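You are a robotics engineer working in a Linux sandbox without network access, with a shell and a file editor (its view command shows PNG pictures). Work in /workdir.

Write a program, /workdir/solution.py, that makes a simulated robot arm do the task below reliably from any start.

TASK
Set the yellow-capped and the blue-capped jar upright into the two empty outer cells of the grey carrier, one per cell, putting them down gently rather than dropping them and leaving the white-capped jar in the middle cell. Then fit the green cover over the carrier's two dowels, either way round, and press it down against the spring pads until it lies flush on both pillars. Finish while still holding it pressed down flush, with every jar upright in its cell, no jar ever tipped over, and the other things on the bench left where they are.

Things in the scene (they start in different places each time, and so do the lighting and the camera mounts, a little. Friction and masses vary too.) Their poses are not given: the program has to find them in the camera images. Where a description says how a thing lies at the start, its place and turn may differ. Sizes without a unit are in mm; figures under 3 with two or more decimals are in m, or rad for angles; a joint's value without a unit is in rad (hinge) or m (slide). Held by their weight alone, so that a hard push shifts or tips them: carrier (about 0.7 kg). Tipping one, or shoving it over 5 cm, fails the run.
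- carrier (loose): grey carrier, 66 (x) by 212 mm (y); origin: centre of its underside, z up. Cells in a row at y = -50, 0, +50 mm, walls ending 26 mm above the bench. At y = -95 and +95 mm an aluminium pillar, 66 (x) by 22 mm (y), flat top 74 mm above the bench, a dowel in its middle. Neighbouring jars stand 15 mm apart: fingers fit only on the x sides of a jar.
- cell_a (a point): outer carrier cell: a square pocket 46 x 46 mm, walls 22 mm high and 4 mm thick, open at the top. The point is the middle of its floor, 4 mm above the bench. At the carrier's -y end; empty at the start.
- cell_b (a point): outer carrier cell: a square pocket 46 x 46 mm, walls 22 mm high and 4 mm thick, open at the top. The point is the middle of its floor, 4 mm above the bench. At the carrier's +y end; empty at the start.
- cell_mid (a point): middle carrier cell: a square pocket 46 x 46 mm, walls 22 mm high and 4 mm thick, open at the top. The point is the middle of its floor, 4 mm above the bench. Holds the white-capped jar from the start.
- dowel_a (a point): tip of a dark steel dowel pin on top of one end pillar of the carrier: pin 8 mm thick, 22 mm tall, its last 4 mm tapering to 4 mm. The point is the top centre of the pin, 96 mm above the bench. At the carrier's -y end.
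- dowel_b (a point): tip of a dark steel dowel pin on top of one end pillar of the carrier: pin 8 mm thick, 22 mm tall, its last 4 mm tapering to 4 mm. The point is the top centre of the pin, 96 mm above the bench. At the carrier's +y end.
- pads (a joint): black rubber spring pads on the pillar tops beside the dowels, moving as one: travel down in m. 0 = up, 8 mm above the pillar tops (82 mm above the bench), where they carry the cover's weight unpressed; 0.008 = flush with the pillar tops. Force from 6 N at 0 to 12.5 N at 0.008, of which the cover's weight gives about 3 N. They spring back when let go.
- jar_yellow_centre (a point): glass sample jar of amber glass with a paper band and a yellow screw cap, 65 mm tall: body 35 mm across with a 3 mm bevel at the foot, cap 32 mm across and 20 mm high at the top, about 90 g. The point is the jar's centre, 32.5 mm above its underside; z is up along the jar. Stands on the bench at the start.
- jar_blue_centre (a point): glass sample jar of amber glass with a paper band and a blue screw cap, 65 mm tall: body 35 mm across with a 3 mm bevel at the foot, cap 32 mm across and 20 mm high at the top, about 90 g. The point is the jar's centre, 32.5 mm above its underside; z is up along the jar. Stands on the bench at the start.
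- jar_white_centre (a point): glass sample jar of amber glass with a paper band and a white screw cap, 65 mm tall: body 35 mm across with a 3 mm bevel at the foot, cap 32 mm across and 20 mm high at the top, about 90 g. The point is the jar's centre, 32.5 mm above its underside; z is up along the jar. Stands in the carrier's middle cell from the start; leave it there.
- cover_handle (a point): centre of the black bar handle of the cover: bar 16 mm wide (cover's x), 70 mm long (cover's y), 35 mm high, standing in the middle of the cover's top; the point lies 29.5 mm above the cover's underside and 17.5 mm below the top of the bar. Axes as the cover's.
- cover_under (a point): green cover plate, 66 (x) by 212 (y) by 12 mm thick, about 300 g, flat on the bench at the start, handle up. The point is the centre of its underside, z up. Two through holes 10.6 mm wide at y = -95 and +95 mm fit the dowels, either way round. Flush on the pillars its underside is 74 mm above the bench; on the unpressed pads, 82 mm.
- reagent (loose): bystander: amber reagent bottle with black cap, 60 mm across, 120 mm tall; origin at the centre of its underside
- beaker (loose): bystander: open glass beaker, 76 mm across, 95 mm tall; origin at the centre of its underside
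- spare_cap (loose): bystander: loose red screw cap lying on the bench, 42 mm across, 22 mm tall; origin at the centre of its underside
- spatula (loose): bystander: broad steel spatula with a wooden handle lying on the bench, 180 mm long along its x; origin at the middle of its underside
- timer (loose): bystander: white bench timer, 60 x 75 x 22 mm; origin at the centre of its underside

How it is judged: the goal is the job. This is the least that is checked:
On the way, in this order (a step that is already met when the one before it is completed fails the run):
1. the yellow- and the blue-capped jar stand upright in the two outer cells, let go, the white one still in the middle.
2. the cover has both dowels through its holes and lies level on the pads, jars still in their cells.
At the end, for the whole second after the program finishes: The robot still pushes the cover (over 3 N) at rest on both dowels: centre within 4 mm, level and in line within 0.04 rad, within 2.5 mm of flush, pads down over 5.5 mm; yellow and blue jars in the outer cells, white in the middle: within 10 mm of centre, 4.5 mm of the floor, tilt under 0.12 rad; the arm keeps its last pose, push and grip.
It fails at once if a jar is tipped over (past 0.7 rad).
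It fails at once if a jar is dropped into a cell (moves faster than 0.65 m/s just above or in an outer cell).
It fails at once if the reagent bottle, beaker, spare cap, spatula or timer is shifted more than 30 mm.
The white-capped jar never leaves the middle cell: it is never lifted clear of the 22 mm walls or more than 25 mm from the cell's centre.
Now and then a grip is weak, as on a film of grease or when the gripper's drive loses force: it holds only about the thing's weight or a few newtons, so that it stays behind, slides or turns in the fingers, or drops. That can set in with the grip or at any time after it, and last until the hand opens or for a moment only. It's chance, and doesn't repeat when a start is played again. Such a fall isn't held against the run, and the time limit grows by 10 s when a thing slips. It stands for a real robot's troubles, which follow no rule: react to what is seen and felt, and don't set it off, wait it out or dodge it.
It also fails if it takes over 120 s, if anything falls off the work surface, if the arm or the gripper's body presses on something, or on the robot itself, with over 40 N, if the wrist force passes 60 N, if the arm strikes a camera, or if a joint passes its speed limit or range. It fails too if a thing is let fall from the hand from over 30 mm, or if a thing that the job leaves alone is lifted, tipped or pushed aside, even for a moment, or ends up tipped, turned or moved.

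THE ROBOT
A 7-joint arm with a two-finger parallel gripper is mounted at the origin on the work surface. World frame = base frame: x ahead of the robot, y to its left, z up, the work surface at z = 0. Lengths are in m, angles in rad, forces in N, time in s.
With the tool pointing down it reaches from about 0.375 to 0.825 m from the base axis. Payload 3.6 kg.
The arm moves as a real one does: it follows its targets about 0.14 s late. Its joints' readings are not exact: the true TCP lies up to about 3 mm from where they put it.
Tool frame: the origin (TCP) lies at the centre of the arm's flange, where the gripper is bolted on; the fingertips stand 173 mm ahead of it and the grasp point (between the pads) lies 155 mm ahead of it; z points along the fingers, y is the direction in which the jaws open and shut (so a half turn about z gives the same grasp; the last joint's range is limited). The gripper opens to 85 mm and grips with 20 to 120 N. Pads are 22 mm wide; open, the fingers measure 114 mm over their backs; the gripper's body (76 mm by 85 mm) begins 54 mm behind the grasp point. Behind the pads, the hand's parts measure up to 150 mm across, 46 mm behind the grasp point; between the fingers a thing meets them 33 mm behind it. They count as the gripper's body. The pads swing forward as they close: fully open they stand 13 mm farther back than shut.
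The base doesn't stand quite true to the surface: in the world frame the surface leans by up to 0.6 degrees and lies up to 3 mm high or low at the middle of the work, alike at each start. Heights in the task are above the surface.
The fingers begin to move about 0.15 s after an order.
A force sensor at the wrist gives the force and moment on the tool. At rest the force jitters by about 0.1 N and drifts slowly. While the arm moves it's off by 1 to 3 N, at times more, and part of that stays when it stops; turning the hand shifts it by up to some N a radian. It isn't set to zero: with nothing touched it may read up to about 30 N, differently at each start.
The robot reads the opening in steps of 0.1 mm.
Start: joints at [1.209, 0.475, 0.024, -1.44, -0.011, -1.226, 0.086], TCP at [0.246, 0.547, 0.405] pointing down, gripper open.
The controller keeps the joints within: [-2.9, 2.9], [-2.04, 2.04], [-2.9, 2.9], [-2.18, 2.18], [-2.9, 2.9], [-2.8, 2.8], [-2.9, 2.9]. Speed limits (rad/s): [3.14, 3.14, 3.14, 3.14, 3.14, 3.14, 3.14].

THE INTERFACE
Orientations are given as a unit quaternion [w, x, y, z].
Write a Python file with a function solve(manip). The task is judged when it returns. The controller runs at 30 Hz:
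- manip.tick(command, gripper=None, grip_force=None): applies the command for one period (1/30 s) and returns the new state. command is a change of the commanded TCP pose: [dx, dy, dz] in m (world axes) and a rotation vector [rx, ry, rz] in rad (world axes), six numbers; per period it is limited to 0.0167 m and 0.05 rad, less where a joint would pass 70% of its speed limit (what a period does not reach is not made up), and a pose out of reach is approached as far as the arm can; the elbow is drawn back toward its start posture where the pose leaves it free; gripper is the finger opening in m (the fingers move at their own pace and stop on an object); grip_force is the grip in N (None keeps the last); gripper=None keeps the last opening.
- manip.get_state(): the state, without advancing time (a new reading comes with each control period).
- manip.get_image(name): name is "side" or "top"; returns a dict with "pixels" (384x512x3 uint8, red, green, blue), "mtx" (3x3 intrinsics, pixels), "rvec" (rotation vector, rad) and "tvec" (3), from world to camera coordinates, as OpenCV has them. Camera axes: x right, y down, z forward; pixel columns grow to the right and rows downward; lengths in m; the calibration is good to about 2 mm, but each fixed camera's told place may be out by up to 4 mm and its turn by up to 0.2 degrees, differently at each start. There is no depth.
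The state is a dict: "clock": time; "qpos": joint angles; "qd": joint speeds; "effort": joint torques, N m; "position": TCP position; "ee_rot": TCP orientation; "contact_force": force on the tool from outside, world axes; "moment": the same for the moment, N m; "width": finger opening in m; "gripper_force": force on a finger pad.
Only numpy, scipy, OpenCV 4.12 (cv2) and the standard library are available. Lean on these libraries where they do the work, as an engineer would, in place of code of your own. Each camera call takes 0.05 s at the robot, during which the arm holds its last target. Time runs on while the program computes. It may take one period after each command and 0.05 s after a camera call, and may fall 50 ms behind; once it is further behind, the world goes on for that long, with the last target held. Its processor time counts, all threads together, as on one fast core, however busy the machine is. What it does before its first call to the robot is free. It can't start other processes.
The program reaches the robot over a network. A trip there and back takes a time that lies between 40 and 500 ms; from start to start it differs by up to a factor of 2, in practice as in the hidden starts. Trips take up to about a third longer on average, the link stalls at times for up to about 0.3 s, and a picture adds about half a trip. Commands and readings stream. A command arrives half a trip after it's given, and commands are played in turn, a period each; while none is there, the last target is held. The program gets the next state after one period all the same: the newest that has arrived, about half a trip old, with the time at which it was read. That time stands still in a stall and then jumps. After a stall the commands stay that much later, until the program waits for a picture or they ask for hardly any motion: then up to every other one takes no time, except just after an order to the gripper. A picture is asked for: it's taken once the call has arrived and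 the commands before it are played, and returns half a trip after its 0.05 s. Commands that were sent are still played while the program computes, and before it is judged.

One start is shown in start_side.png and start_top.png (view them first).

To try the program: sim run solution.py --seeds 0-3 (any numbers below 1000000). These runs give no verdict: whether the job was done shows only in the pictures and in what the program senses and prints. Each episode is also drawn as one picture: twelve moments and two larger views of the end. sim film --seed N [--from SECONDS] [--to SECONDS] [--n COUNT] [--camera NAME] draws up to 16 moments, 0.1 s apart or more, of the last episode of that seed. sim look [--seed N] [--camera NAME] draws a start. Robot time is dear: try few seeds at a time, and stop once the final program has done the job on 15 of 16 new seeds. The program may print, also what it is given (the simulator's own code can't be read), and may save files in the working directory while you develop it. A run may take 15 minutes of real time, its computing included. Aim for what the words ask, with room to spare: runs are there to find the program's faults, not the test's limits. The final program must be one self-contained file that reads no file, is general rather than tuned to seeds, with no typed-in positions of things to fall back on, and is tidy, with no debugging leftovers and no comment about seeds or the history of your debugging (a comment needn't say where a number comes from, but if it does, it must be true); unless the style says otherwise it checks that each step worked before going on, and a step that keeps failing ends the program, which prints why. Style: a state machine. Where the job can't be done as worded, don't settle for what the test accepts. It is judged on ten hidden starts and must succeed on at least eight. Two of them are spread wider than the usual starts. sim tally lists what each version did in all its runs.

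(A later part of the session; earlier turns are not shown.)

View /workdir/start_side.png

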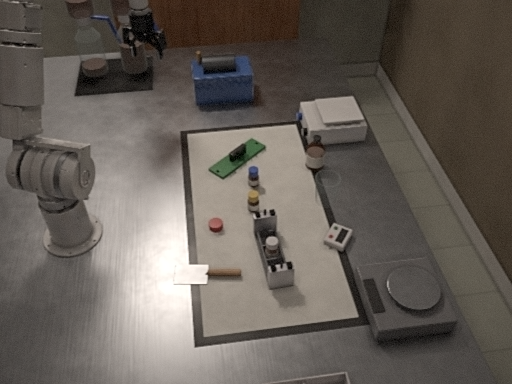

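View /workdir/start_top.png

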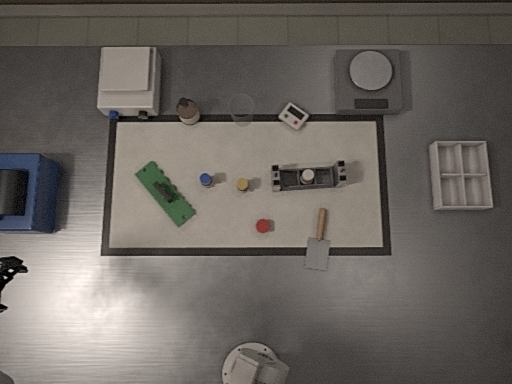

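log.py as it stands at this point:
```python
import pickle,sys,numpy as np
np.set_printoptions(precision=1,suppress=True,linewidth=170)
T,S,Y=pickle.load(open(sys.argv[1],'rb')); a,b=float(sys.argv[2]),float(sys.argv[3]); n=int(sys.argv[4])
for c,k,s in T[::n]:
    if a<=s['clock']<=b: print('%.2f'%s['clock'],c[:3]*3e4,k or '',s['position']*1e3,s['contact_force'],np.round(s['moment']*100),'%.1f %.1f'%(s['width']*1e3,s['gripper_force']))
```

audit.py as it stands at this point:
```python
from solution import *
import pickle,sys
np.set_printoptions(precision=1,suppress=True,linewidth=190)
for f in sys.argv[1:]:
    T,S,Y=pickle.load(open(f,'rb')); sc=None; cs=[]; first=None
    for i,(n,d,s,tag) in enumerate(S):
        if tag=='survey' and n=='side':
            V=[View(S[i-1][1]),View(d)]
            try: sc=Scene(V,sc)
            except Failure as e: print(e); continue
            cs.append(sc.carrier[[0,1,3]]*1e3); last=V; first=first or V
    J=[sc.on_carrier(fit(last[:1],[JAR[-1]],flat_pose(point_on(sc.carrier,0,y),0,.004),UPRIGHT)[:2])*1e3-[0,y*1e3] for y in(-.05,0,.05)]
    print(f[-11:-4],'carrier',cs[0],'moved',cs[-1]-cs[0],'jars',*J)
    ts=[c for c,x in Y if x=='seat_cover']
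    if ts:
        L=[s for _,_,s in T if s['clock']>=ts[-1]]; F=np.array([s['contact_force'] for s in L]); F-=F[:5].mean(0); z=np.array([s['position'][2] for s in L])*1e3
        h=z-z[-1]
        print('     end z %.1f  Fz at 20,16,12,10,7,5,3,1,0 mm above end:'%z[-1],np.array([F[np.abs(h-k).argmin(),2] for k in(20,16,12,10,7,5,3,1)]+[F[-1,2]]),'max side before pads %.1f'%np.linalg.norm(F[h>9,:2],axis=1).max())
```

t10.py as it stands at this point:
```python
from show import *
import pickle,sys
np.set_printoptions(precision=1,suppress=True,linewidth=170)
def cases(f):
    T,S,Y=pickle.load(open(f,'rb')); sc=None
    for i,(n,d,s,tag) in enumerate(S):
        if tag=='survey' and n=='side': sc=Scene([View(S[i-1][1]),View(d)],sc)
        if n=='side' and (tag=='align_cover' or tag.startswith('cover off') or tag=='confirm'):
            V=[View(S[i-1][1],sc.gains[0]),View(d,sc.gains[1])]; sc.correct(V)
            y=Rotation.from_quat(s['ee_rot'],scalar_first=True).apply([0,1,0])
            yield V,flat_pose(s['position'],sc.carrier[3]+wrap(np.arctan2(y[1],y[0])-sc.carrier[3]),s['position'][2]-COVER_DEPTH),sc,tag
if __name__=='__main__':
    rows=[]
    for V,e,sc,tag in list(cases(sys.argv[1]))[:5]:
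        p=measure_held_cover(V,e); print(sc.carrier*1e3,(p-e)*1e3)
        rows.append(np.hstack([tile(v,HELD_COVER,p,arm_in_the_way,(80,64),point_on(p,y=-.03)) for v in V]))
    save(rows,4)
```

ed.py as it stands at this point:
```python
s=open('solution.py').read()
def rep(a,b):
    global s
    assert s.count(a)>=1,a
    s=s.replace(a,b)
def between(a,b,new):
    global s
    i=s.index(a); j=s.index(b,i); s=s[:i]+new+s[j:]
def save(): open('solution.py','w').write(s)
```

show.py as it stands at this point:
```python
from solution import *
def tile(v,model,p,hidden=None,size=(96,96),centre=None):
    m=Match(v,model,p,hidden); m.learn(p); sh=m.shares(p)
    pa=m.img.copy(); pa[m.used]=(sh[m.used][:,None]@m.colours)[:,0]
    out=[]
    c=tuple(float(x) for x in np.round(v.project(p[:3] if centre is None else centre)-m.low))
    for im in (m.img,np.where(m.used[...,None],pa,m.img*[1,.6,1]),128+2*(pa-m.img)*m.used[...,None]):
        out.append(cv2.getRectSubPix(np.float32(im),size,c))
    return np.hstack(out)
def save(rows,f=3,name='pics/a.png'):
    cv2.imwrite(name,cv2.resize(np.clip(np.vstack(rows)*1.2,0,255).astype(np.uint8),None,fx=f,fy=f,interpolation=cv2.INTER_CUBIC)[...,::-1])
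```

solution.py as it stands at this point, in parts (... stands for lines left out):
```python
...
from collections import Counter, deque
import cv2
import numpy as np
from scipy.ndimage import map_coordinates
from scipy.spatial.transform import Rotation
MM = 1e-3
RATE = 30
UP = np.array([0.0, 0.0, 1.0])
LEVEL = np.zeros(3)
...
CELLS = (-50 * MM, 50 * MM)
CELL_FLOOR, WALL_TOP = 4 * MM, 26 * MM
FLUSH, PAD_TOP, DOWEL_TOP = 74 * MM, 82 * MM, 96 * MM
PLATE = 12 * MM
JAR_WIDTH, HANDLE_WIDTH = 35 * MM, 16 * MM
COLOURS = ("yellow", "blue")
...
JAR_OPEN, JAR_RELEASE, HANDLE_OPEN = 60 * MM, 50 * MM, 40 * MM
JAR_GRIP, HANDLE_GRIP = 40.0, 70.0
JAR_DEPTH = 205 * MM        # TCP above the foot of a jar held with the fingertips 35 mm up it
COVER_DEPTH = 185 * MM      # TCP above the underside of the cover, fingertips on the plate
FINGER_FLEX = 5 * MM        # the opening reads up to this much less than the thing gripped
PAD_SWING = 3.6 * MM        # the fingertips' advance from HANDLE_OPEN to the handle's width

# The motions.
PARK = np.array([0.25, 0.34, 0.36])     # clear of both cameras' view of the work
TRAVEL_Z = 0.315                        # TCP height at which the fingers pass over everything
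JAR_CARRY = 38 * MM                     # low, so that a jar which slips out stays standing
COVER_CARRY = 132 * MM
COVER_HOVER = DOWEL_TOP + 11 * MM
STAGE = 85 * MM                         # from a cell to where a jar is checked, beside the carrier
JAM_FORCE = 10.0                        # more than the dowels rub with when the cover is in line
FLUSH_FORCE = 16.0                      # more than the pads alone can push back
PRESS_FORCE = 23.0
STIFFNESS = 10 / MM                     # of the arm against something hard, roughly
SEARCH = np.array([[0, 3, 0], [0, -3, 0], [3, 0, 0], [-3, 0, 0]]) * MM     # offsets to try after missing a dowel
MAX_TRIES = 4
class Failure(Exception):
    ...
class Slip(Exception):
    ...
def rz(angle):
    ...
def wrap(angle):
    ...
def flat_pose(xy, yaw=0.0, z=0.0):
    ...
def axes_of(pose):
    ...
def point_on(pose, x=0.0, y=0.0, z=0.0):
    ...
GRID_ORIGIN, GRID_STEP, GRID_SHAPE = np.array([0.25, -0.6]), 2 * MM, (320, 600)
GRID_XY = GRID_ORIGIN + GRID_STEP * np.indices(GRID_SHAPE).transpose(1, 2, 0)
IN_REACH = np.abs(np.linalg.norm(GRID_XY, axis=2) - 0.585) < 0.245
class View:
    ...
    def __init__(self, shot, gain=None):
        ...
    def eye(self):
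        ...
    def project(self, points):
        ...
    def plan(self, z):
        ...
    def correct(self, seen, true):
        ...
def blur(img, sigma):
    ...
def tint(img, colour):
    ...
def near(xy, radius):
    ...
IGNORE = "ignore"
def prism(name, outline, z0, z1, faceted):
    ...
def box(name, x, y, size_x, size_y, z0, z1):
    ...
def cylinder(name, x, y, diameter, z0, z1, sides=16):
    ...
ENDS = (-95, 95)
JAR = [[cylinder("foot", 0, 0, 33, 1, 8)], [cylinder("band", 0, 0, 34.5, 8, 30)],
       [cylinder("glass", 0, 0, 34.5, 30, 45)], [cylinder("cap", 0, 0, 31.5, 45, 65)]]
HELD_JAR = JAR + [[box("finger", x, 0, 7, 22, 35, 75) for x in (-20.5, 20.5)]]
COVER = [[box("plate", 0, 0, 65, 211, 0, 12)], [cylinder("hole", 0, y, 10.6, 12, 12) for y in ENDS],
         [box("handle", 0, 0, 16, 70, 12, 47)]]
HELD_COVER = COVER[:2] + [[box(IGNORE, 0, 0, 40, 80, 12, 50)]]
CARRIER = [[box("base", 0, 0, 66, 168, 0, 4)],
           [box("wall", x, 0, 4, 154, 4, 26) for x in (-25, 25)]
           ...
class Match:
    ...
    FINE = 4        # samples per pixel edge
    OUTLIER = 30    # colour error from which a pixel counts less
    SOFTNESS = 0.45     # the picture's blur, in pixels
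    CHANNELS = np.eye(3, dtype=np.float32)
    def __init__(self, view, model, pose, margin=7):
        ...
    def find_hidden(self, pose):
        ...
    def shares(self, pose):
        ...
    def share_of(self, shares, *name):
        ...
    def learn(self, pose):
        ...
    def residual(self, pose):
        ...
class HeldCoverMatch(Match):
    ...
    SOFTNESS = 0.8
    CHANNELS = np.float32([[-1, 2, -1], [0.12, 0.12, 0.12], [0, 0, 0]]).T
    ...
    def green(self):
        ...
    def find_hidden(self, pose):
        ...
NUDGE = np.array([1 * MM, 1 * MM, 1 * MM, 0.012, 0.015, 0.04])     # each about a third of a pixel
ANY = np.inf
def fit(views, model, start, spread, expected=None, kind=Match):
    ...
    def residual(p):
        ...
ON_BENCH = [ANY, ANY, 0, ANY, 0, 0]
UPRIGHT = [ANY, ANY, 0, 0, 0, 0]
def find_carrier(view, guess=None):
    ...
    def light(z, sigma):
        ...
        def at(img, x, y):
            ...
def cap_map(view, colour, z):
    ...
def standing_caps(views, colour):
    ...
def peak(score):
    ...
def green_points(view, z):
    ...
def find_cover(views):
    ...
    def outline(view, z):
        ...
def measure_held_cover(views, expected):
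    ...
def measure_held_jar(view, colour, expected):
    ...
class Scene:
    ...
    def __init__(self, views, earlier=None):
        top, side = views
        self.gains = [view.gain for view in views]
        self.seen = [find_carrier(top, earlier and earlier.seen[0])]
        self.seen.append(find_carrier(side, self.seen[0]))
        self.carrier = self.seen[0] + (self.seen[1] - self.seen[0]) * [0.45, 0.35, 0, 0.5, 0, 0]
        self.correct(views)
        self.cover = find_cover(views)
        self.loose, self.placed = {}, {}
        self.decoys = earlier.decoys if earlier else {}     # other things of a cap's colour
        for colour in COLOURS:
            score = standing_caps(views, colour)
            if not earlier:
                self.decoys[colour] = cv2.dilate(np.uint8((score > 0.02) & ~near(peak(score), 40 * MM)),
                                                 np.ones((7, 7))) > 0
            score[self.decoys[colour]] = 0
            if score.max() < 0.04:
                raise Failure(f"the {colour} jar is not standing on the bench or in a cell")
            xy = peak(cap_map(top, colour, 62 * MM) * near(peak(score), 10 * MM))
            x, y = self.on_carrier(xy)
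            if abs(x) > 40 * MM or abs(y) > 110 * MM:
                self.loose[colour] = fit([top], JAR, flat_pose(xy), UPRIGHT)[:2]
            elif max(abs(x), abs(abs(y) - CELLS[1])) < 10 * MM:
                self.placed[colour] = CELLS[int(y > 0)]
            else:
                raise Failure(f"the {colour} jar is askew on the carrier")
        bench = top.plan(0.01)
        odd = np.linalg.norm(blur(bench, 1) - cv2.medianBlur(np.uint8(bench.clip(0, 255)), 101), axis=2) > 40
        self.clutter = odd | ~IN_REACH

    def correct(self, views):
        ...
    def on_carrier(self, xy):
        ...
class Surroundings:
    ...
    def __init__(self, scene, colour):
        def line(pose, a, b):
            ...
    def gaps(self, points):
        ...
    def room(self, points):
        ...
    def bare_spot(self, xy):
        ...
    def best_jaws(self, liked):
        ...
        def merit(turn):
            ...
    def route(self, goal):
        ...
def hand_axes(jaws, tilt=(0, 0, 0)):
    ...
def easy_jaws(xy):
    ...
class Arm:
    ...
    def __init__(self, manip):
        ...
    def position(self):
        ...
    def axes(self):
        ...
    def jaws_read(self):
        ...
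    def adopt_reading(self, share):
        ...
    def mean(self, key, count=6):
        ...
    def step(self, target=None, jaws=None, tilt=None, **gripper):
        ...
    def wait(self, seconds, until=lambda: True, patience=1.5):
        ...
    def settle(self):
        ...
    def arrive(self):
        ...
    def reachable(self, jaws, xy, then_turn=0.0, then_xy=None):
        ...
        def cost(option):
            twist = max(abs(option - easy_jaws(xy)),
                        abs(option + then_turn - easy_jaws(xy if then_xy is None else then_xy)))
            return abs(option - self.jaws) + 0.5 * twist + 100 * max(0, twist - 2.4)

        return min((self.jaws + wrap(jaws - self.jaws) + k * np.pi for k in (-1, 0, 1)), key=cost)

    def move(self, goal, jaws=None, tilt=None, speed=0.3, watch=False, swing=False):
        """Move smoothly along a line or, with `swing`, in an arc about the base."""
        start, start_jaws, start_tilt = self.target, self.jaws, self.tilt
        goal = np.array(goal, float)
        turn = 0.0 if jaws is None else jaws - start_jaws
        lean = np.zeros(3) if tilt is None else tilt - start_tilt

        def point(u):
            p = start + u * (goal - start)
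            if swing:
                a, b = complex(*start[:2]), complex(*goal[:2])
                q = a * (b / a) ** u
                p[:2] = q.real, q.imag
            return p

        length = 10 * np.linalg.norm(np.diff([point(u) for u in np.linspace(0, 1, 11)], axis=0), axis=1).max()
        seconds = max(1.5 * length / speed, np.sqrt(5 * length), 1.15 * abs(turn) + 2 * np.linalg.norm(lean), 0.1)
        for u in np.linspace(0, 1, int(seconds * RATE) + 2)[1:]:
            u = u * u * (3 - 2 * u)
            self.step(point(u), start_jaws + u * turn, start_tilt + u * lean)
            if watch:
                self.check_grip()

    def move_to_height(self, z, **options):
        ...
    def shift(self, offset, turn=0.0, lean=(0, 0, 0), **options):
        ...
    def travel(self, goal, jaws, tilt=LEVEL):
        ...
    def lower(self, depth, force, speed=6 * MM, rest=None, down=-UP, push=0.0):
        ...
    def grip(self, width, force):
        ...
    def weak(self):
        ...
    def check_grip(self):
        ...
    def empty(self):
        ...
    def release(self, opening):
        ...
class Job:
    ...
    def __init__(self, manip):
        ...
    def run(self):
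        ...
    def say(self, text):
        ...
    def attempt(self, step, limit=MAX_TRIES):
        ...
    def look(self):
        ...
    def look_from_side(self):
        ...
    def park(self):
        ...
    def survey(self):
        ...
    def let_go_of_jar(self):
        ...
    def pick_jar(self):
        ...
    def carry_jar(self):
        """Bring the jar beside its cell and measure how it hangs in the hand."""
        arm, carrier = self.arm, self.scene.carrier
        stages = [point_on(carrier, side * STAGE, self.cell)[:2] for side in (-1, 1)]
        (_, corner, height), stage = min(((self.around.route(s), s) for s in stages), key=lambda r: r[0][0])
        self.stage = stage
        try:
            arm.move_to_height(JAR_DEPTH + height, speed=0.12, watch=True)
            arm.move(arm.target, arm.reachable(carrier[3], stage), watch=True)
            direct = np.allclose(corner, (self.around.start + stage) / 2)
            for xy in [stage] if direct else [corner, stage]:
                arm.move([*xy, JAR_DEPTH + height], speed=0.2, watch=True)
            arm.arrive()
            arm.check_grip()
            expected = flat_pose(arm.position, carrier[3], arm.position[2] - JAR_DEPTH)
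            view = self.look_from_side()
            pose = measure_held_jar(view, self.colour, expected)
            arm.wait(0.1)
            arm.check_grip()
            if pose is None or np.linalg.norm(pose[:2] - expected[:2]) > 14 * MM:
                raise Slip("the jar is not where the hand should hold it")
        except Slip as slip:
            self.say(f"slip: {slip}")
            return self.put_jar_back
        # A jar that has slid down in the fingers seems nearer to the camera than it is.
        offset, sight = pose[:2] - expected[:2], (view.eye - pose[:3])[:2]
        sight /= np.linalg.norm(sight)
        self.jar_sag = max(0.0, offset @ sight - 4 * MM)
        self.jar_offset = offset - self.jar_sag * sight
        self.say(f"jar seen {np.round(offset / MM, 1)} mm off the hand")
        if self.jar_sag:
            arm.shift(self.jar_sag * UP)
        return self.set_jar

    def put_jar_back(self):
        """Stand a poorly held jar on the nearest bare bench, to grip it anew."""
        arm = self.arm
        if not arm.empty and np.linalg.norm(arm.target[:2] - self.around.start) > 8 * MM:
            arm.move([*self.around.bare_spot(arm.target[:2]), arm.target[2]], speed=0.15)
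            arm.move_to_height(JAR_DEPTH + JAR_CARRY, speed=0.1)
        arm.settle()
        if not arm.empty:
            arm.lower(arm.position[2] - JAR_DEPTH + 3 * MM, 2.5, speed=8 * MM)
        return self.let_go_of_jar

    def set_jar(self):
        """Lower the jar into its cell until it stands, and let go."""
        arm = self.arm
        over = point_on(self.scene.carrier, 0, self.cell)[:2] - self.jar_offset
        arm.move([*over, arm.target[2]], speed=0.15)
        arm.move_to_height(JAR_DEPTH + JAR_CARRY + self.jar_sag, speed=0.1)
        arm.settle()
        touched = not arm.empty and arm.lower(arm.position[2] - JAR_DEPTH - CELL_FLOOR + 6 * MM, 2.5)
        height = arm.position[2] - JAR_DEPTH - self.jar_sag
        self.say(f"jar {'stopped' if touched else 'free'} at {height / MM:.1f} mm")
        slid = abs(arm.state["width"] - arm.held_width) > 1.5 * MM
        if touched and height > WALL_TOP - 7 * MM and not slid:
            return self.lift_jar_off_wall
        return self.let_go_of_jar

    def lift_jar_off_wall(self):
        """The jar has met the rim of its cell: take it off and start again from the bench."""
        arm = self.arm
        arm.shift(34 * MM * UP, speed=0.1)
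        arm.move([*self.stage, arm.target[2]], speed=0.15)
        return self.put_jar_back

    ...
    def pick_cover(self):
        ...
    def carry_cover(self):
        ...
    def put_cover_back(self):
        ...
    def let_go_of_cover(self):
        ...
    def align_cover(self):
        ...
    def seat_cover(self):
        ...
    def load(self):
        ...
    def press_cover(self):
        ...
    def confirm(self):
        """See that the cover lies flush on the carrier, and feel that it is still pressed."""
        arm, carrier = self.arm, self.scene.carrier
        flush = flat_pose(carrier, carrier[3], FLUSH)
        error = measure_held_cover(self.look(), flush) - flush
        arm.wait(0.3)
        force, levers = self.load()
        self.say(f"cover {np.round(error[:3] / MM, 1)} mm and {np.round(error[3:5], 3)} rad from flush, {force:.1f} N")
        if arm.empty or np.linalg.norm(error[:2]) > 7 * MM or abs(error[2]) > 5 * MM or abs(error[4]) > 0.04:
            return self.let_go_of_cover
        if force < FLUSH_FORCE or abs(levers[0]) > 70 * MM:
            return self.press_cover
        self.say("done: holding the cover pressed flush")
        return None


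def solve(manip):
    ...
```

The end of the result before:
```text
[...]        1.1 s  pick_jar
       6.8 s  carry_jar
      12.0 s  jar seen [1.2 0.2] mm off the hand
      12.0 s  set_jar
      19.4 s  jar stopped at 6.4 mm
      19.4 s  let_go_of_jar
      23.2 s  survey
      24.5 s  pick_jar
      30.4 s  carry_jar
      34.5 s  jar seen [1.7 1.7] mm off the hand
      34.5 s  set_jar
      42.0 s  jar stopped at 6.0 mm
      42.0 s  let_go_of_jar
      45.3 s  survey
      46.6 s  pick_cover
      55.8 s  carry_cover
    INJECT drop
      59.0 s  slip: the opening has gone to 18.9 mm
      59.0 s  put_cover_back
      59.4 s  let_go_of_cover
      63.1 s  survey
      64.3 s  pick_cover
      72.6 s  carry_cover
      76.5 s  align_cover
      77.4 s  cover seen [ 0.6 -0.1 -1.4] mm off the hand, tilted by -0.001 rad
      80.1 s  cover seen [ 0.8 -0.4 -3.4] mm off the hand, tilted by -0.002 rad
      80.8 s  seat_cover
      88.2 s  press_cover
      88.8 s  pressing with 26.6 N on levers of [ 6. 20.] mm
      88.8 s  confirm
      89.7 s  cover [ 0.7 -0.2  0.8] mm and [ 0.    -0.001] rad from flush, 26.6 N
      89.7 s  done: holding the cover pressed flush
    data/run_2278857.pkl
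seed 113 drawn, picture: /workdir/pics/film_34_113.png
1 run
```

```bash
cd /workdir; sim film --seed 111 --from 10 --to 25 --n 16 --camera side; python3 log.py data/run_2194014.pkl 10.2 12.6 2; OMP_NUM_THREADS=1 python3 audit.py data/run_2171393.pkl; python3 - <<'E'
from solution import *
import pickle
T,S,Y=pickle.load(open('data/run_2194014.pkl','rb')); sc=None; o=[]
for i,(n,d,s,tag) in enumerate(S):
    if tag=='survey' and n=='side':
        V=[View(S[i-1][1]),View(d)]; sc=Scene(V,sc); print(sc.loose,[float(standing_caps(V,c).max()) for c in COLOURS]); o.append(np.hstack([S[i-1][1]['pixels'][100:280,130:390],d['pixels'][120:300,150:410]]))
cv2.imwrite('pics/a.png',cv2.resize(np.vstack(o[:3]),None,fx=3,fy=3,interpolation=cv2.INTER_CUBIC)[...,::-1])
E
```

View /workdir/pics/a.png

```text
picture: /workdir/pics/part_1_111.png
10.20 [ 83.3 -61.4   0. ]  [424.9 -80.1 244.8] [ 5.1 -8.5  0.8] [14.  9.  3.] 31.9 39.7
10.27 [102.8 -75.8   0. ]  [425.  -80.  244.5] [ 5.  -8.5  0.2] [14.  9.  3.] 31.9 39.7
10.33 [119.4 -88.    0. ]  [425.4 -80.  243.8] [ 4.5 -8.2  0. ] [13. 11.  3.] 31.9 39.7
10.40 [133.1 -98.1   0. ]  [427.5 -80.4 243.7] [ 4.1 -7.9  0.2] [14. 13.  3.] 31.9 39.7
10.47 [ 144.  -106.1    0. ] {'gripper': 0.038} [431.9 -81.3 244. ] [ 4.4 -7.9  0.7] [13. 11.  4.] 31.9 39.7
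10.53 [ 151.9 -112.     0. ]  [437.  -85.3 243.9] [ 4.6 -8.   0.4] [14. 12.  4.] 31.9 39.7
10.60 [ 157.  -115.7    0. ]  [443.2 -90.8 243.8] [ 4.8 -7.6  0.8] [15. 11.  3.] 31.9 39.7
10.67 [ 159.1 -117.3    0. ]  [450.5 -96.8 243.7] [ 4.7 -8.8  0.3] [15. 12.  3.] 31.9 39.7
10.73 [ 158.4 -116.8    0. ]  [ 458.9 -103.2  243.6] [ 5.4 -9.1 -0.4] [15. 11.  3.] 31.9 39.7
10.80 [ 154.8 -114.1    0. ]  [ 468.1 -110.1  243.6] [ 4.  -9.1  0.5] [15. 11.  3.] 32.4 27.3
10.87 [3.6 9.6 0. ]  [ 478.  -117.4  243.7] [ 5.1 -9.3  0.9] [15.  9.  4.] 37.8 0.0
10.93 [ 8.  21.1  0. ]  [ 488.2 -125.   243.7] [ 3.9 -9.3  0.6] [14.  8.  3.] 37.9 0.0
11.00 [0. 0. 0.]  [ 498.7 -132.8  243.7] [ 5.3 -8.6 -0.3] [15.  9.  4.] 37.9 0.0
11.07 [0. 0. 0.]  [ 509.  -140.9  243.7] [ 4.9 -9.   0.3] [15.  9.  3.] 37.9 0.0
11.13 [0. 0. 0.]  [ 518.2 -149.5  243.5] [ 6.5 -8.1  0.9] [12.  1.  4.] 33.3 0.0
11.20 [0. 0. 0.]  [ 521.6 -155.5  243.7] [  3.9 -11.9   1.8] [-7. 15.  3.] 23.5 0.0
11.27 [0. 0. 0.]  [ 524.1 -154.5  243.1] [ 5.2 -8.7  1.4] [16.  6.  3.] 13.5 0.0
11.33 [0. 0. 0.]  [ 525.1 -153.8  241.9] [ 4.7 -8.5  1.2] [14. 10.  3.] 3.5 0.0
11.40 [0. 0. 0.]  [ 525.9 -153.   241. ] [ 4.4 -8.7  0.4] [15. 10.  3.] 0.0 0.0
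11.47 [0. 0. 0.]  [ 526.7 -152.5  241.4] [ 4.8 -8.5  1.4] [16. 10.  3.] 0.0 0.0
11.53 [0. 0. 0.]  [ 527.5 -152.4  242.2] [ 5.5 -8.6  1. ] [15.  6.  4.] 0.0 0.0
11.60 [0. 0. 0.]  [ 527.3 -152.2  242.5] [ 4.9 -8.7  1.3] [15. 10.  3.] 0.0 0.0
11.67 [0. 0. 0.]  [ 527.  -152.1  242.7] [ 4.8 -8.7  1.1] [15. 10.  3.] 0.0 0.0
11.73 [0. 0. 0.]  [ 526.7 -152.   242.8] [ 5.  -8.8  1. ] [15.  9.  3.] 0.0 0.0
11.80 [0. 0. 0.]  [ 526.5 -152.   242.9] [ 4.8 -8.5  1.2] [15.  9.  3.] 0.0 0.0
11.87 [0. 0. 0.]  [ 526.4 -152.   243. ] [ 4.7 -8.6  1. ] [14.  9.  4.] 0.0 0.0
11.93 [0. 0. 0.]  [ 526.3 -152.1  243. ] [ 4.8 -8.6  1.1] [15.  9.  3.] 0.0 0.0
12.00 [0. 0. 0.]  [ 526.2 -152.1  243. ] [ 4.6 -8.8  1. ] [14.  9.  4.] 0.0 0.0
12.07 [0. 0. 0.]  [ 526.2 -152.1  243. ] [ 4.7 -8.6  1. ] [15.  9.  4.] 0.0 0.0
12.13 [0. 0. 0.]  [ 526.1 -152.1  243. ] [ 4.7 -8.6  0.9] [14. 10.  3.] 0.0 0.0
12.20 [0. 0. 0.]  [ 526.1 -152.1  243. ] [ 4.6 -8.8  1.1] [15.  9.  4.] 0.0 0.0
12.27 [0. 0. 0.]  [ 526.1 -152.1  243. ] [ 4.5 -8.7  1.1] [15.  9.  4.] 0.0 0.0
12.33 [0. 0. 0.]  [ 526.1 -152.1  243. ] [ 4.6 -8.7  0.9] [15.  9.  3.] 0.0 0.0
12.40 [0. 0. 0.]  [ 526.1 -152.1  243. ] [ 4.8 -8.6  1.1] [14.  9.  4.] 4.7 0.0
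12.47 [0. 0. 0.]  [ 526.1 -152.1  243. ] [ 4.7 -8.4  1. ] [15.  9.  3.] 14.6 0.0
12.53 [0. 0. 0.]  [ 526.  -152.1  243. ] [ 4.5 -8.7  1.1] [15.  9.  3.] 24.6 0.0
12.60 [0. 0. 0.]  [ 526.  -152.1  243. ] [ 4.5 -8.7  1.1] [15. 10.  3.] 34.6 0.0
2171393 carrier [599.2 -85.3   4.2] moved [ 0.   0.1 -0.2] jars [-0.4 -3.8] [-1.3  0.9] [-0.3 -0.2]
     end z 257.9  Fz at 20,16,12,10,7,5,3,1,0 mm above end: [ 0.3  0.1  0.8  0.7  7.3  9.  10.6 12.1 23.1] max side before pads 3.1
{'yellow': array([ 0.53406615, -0.0264066 ]), 'blue': array([ 0.42486558, -0.0800655 ])} [0.09841303527355194, 0.14442618191242218]
{'yellow': array([ 0.53458304, -0.02725528]), 'blue': array([ 0.54261985, -0.06271153])} [0.09659197181463242, 0.05374104529619217]
{'yellow': array([ 0.53436445, -0.02674145]), 'blue': array([ 0.5545081 , -0.07069862])} [0.09744642674922943, 0.04726853221654892]
{'yellow': array([ 0.53426914, -0.02667556]), 'blue': array([ 0.56914562, -0.07614185])} [0.09724564850330353, 0.0465003103017807]
{'yellow': array([ 0.53423118, -0.0267909 ]), 'blue': array([ 0.58633951, -0.08062276])} [0.09682971984148026, 0.0500669851899147]
```

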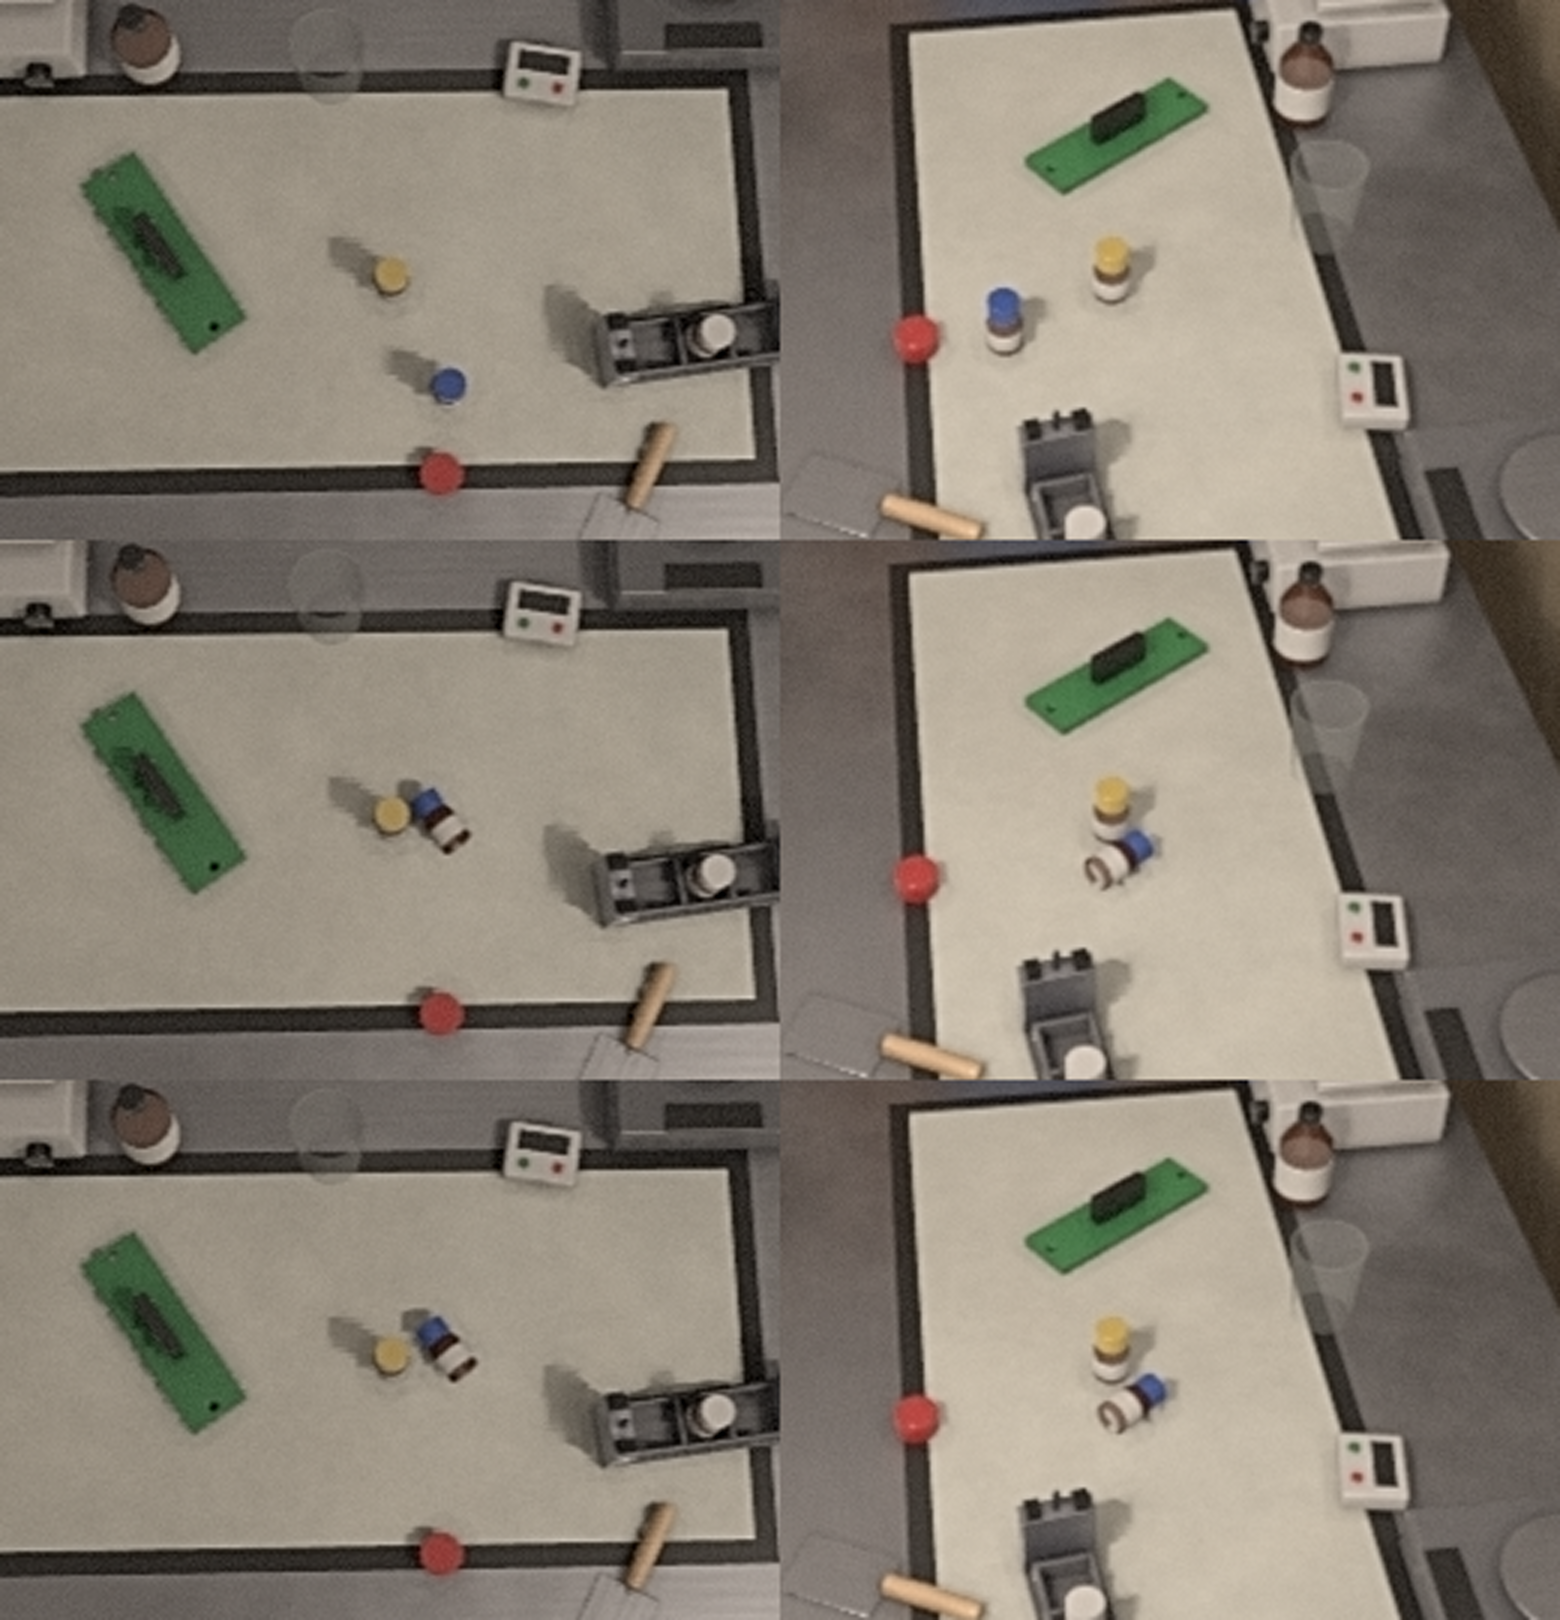

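```bash
cd /workdir; sed -i 's/def tile(v,model,p,hidden=None/def tile(v,model,p,kind=None/; s/m=Match(v,model,p,hidden)/m=(kind or Match)(v,model,p)/' show.py
cat > t13.py <<'E'
from t10 import *
f='data/run_2171393.pkl'
L=list(cases(f)); T,S,Y=pickle.load(open(f,'rb'))
rows=[]
def crop(v,c,n=(64,64)): return cv2.getRectSubPix(v.img,n,tuple(float(x) for x in np.round(v.project(c))))
def outline(v,p,c,k=6):
    im=cv2.resize(crop(v,c,(65,65)),None,fx=k,fy=k,interpolation=cv2.INTER_CUBIC); o=np.round(v.project(c))-32
    P=np.array([point_on(p,x*.033,y*.106,.012) for x,y in((-1,-1),(1,-1),(1,1),(-1,1))]); uv=(v.project(P)-o+.5)*k-.5
    cv2.polylines(im,[np.int32(uv)],True,(255,0,0),1); return im
for V,e,sc,tag in L:
    p=measure_held_cover(V,e); print(tag[:12],(p-e)*1e3,'z',round(p[2]*1e3,1),[int(m.used.sum()) for m in [HeldCoverMatch(v,HELD_COVER,p) for v in V] if not m.learn(p)])
    rows.append(np.hstack([outline(v,p,point_on(p,y=-.03)) for v in V]))
print((sc.seen[1]-sc.seen[0])*1e3)
i=[i for i,s in enumerate(S) if s[3]=='survey'][-1]; V0=[View(S[i-1][1]),View(S[i][1])]; sc.correct(V0)
t=np.vstack([cv2.resize(tile(v,CARRIER,sc.carrier,None,(90,80),point_on(sc.carrier,z=.05)),(1560,462),interpolation=cv2.INTER_CUBIC) for v in V0])
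cv2.imwrite('pics/a.png',np.clip(np.vstack([np.hstack([rows[0],rows[-1]]),t])*1.2,0,255).astype(np.uint8)[...,::-1])
E
OMP_NUM_THREADS=1 python3 t13.py
```

View /workdir/pics/a.png

```text
align_cover [-4.9  6.1  3.4  0.1 -0.   0. ] z 135.4 [748, 979]
align_cover [-4.   6.4  1.3 -0.1 -0.5  0. ] z 105.2 [685, 961]
confirm [-4.3  6.6  4.2 -0.  -0.9  0. ] z 77.1 [652, 826]
[11.9 -5.8  0.  -0.8  0.   0. ]
```

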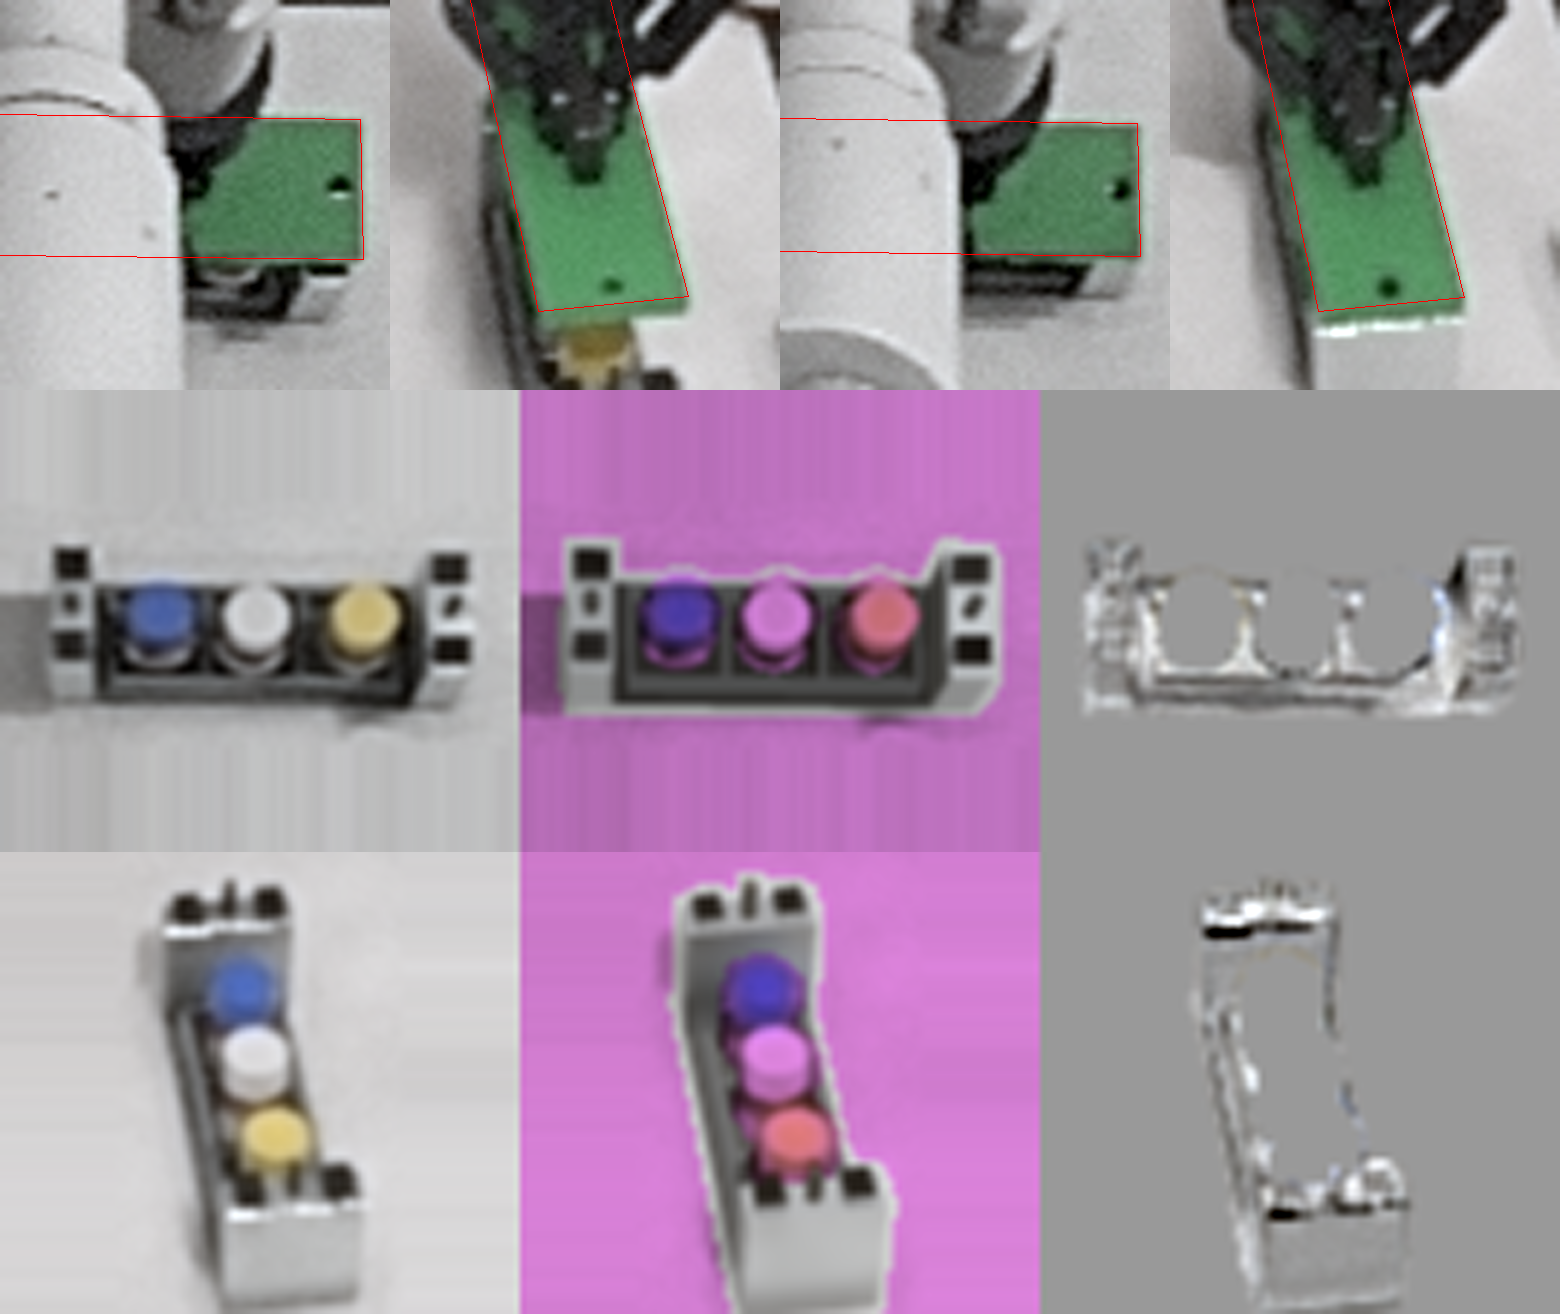

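```bash
cd /workdir; python3 log.py data/run_2171393.pkl 101.3 108 12; python3 - <<'E'
from ed import *
rep('''            if score.max() < 0.04:
                raise Failure(f"the {colour} jar is not standing on the bench or in a cell")
            xy = peak(cap_map(top, colour, 62 * MM) * near(peak(score), 10 * MM))
''','''            xy, from_side = (peak(cap_map(view, colour, 60 * MM) * near(peak(score), 35 * MM)) for view in views)
            if score.max() < 0.04 or np.linalg.norm(xy - from_side) > 15 * MM:
                raise Failure(f"the {colour} jar is not standing on the bench or in a cell")
''')
rep("watch=False, swing=False):\n        \"\"\"Move smoothly along a line or, with `swing`, in an arc about the base.\"\"\"",
    "watch=False, swing=False, steady=False):\n        \"\"\"Move smoothly along a line or, with `swing`, in an arc about the base.\n\n        `speed` is the top speed, which a `steady` move keeps for most of the way.\n        \"\"\"")
between("        seconds = max(1.5 * length","            self.step(point(u)",'''        if steady:
            seconds = length / speed + 0.3
        else:
            seconds = max(1.5 * length / speed, np.sqrt(5 * length), 1.15 * abs(turn) + 2 * np.linalg.norm(lean), 0.1)
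        t = np.linspace(0, seconds, int(seconds * RATE) + 3)[1:-1]
        pace = np.minimum(np.minimum(t, seconds - t), 0.3) if steady else t * (seconds - t)
        for u in np.cumsum(pace) / pace.sum():
''')
rep("speed=0.2, watch=True)","speed=JAR_SPEED, watch=True, steady=True)")
rep("self.around.bare_spot(arm.target[:2]), arm.target[2]], speed=0.15)","self.around.bare_spot(arm.target[:2]), arm.target[2]], speed=JAR_SPEED, steady=True)")
rep("arm.move([*over, arm.target[2]], speed=0.15)","arm.move([*over, arm.target[2]], speed=JAR_SPEED, steady=True)")
rep("arm.move([*self.stage, arm.target[2]], speed=0.15)","arm.move([*self.stage, arm.target[2]], speed=JAR_SPEED, steady=True)")
rep("JAR_CARRY = 38 * MM                     # low, so that a jar which slips out stays standing\n","JAR_CARRY, JAR_SPEED = 38 * MM, 0.11    # low and slow, to give a jar that slips out a chance to stay standing\n")
rep("abs(error[2]) > 5 * MM","abs(error[2]) > 6.5 * MM")
rep('''        arm = self.arm
        if not arm.empty and np.linalg.norm(arm.target[:2] - self.around.start)''','''        arm = self.arm
        arm.wait(0.3)
        if not arm.empty and np.linalg.norm(arm.target[:2] - self.around.start)''')
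save()
E
cat > t14.py <<'E'
from solution import *
import pickle,glob
np.set_printoptions(precision=1,suppress=True,linewidth=190)
for f in sorted(glob.glob('old/run_2*')+glob.glob('data/run_*')):
    T,S,Y=pickle.load(open(f,'rb')); sc=None; o=[]
    for i,(n,d,s,tag) in enumerate(S):
        if tag=='survey' and n=='side':
            V=[View(S[i-1][1]),View(d)]
            try: sc=Scene(V,sc)
            except Failure as e: o.append(str(e)); break
            for c in COLOURS:
                k=standing_caps(V,c); k[sc.decoys[c]]=0; a,b=(peak(cap_map(v,c,.06)*near(peak(k),.035)) for v in V); o.append('%.0f/%.2f'%(np.linalg.norm(a-b)*1e3,k.max()))
    print(f,*o)
E
OMP_NUM_THREADS=1 python3 t14.py
```

```text
101.58 [ 0.  0. -5.]  [603.3 -88.4 290.3] [-8.3 -1.8 -5.4] [ -1. -23.   7.] 15.1 72.6
101.98 [0. 0. 0.]  [603.5 -88.4 290.3] [-8.1 -1.9 -5.6] [  1. -22.   7.] 15.1 72.6
102.38 [ 0.  0. -5.]  [603.4 -88.4 289. ] [-8.  -1.7 -5.7] [  0. -22.   7.] 15.1 72.6
102.78 [ 0.  0. -5.]  [603.4 -88.4 286.9] [-8.4 -2.1 -5.7] [  1. -21.   7.] 15.1 72.6
103.18 [ 0.  0. -5.]  [603.4 -88.4 284.9] [-8.  -2.  -5.7] [ -3. -22.   7.] 15.1 72.6
103.58 [ 0.  0. -5.]  [603.4 -88.4 282.9] [-8.4 -2.3 -5.5] [  1. -22.   6.] 15.1 72.6
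103.98 [ 0.  0. -5.]  [603.4 -88.4 280.8] [-8.5 -1.7 -5.6] [  2. -23.   7.] 15.1 72.6
104.38 [ 0.  0. -5.]  [603.4 -88.4 278.9] [-8.1 -2.1 -5.6] [  1. -22.   6.] 15.1 72.6
104.78 [ 0.  0. -5.]  [603.4 -88.4 276.9] [-8.3 -2.  -5.4] [  0. -21.   6.] 15.1 72.6
105.18 [ 0.  0. -5.]  [603.3 -88.7 274.8] [-8.8 -3.3 -5.4] [-18.  -7.  12.] 15.1 72.5
105.58 [ 0.  0. -5.]  [603.3 -88.7 272.9] [-9.2 -3.2 -4.8] [-33.   5.  19.] 15.1 72.6
105.98 [ 0.  0. -5.]  [603.4 -88.6 270.9] [-9.3 -4.1 -4.8] [-44.   6.  15.] 15.1 72.6
106.38 [ 0.  0. -5.]  [603.4 -88.4 268.9] [-9.5 -4.4 -4.7] [-49.   6.  12.] 15.1 72.6
106.78 [ 0.  0. -5.]  [603.4 -88.4 266.9] [-9.5 -4.  -5. ] [-44.   5.  11.] 15.1 72.6
107.18 [ 0.  0. -5.]  [603.4 -88.4 265.4] [-11.4  -3.6   1.4] [-32.  55.  11.] 15.1 73.8
107.58 [ 0.  0. -5.]  [603.4 -88.4 263.3] [-11.5  -3.4   3. ] [-30.  66.  11.] 15.1 74.1
107.98 [ 0.  0. -5.]  [603.4 -88.4 261.5] [-11.8  -2.5   4.3] [-25.  75.  13.] 15.1 74.4
data/run_2171393.pkl 3/0.13 4/0.13 0/0.12 4/0.13 6/0.11 4/0.13 6/0.11 4/0.12
data/run_2194014.pkl 4/0.10 6/0.14 the blue jar is not standing on the bench or in a cell
data/run_2238746.pkl 4/0.13 6/0.15 4/0.13 6/0.14 0/0.11 4/0.14 0/0.11 4/0.14
data/run_2278857.pkl 4/0.11 0/0.15 4/0.11 6/0.14 2/0.10 4/0.14 0/0.10 3/0.14
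old/run_2008508.pkl 6/0.10 8/0.14 2/0.10 8/0.14 0/0.09 3/0.13
old/run_2039043.pkl 6/0.08 2/0.12 3/0.08 4/0.12 0/0.08 2/0.13
old/run_2041006.pkl 4/0.13 0/0.14 4/0.12 0/0.15 4/0.12 8/0.13
old/run_2041489.pkl 2/0.12 0/0.15 3/0.12 4/0.15 0/0.11 4/0.15
old/run_2041905.pkl 6/0.09 6/0.15 4/0.10 6/0.14 4/0.10 3/0.15
old/run_2112591.pkl 4/0.12 4/0.14 4/0.12 8/0.14 2/0.12 8/0.14
old/run_2114345.pkl 4/0.12 2/0.14 3/0.11 0/0.14 3/0.11 3/0.13
old/run_2115586.pkl 6/0.11 6/0.15 4/0.12 6/0.13 2/0.11 6/0.13
old/run_2116110.pkl 8/0.12 6/0.14 8/0.12 6/0.13 2/0.13 8/0.13
```

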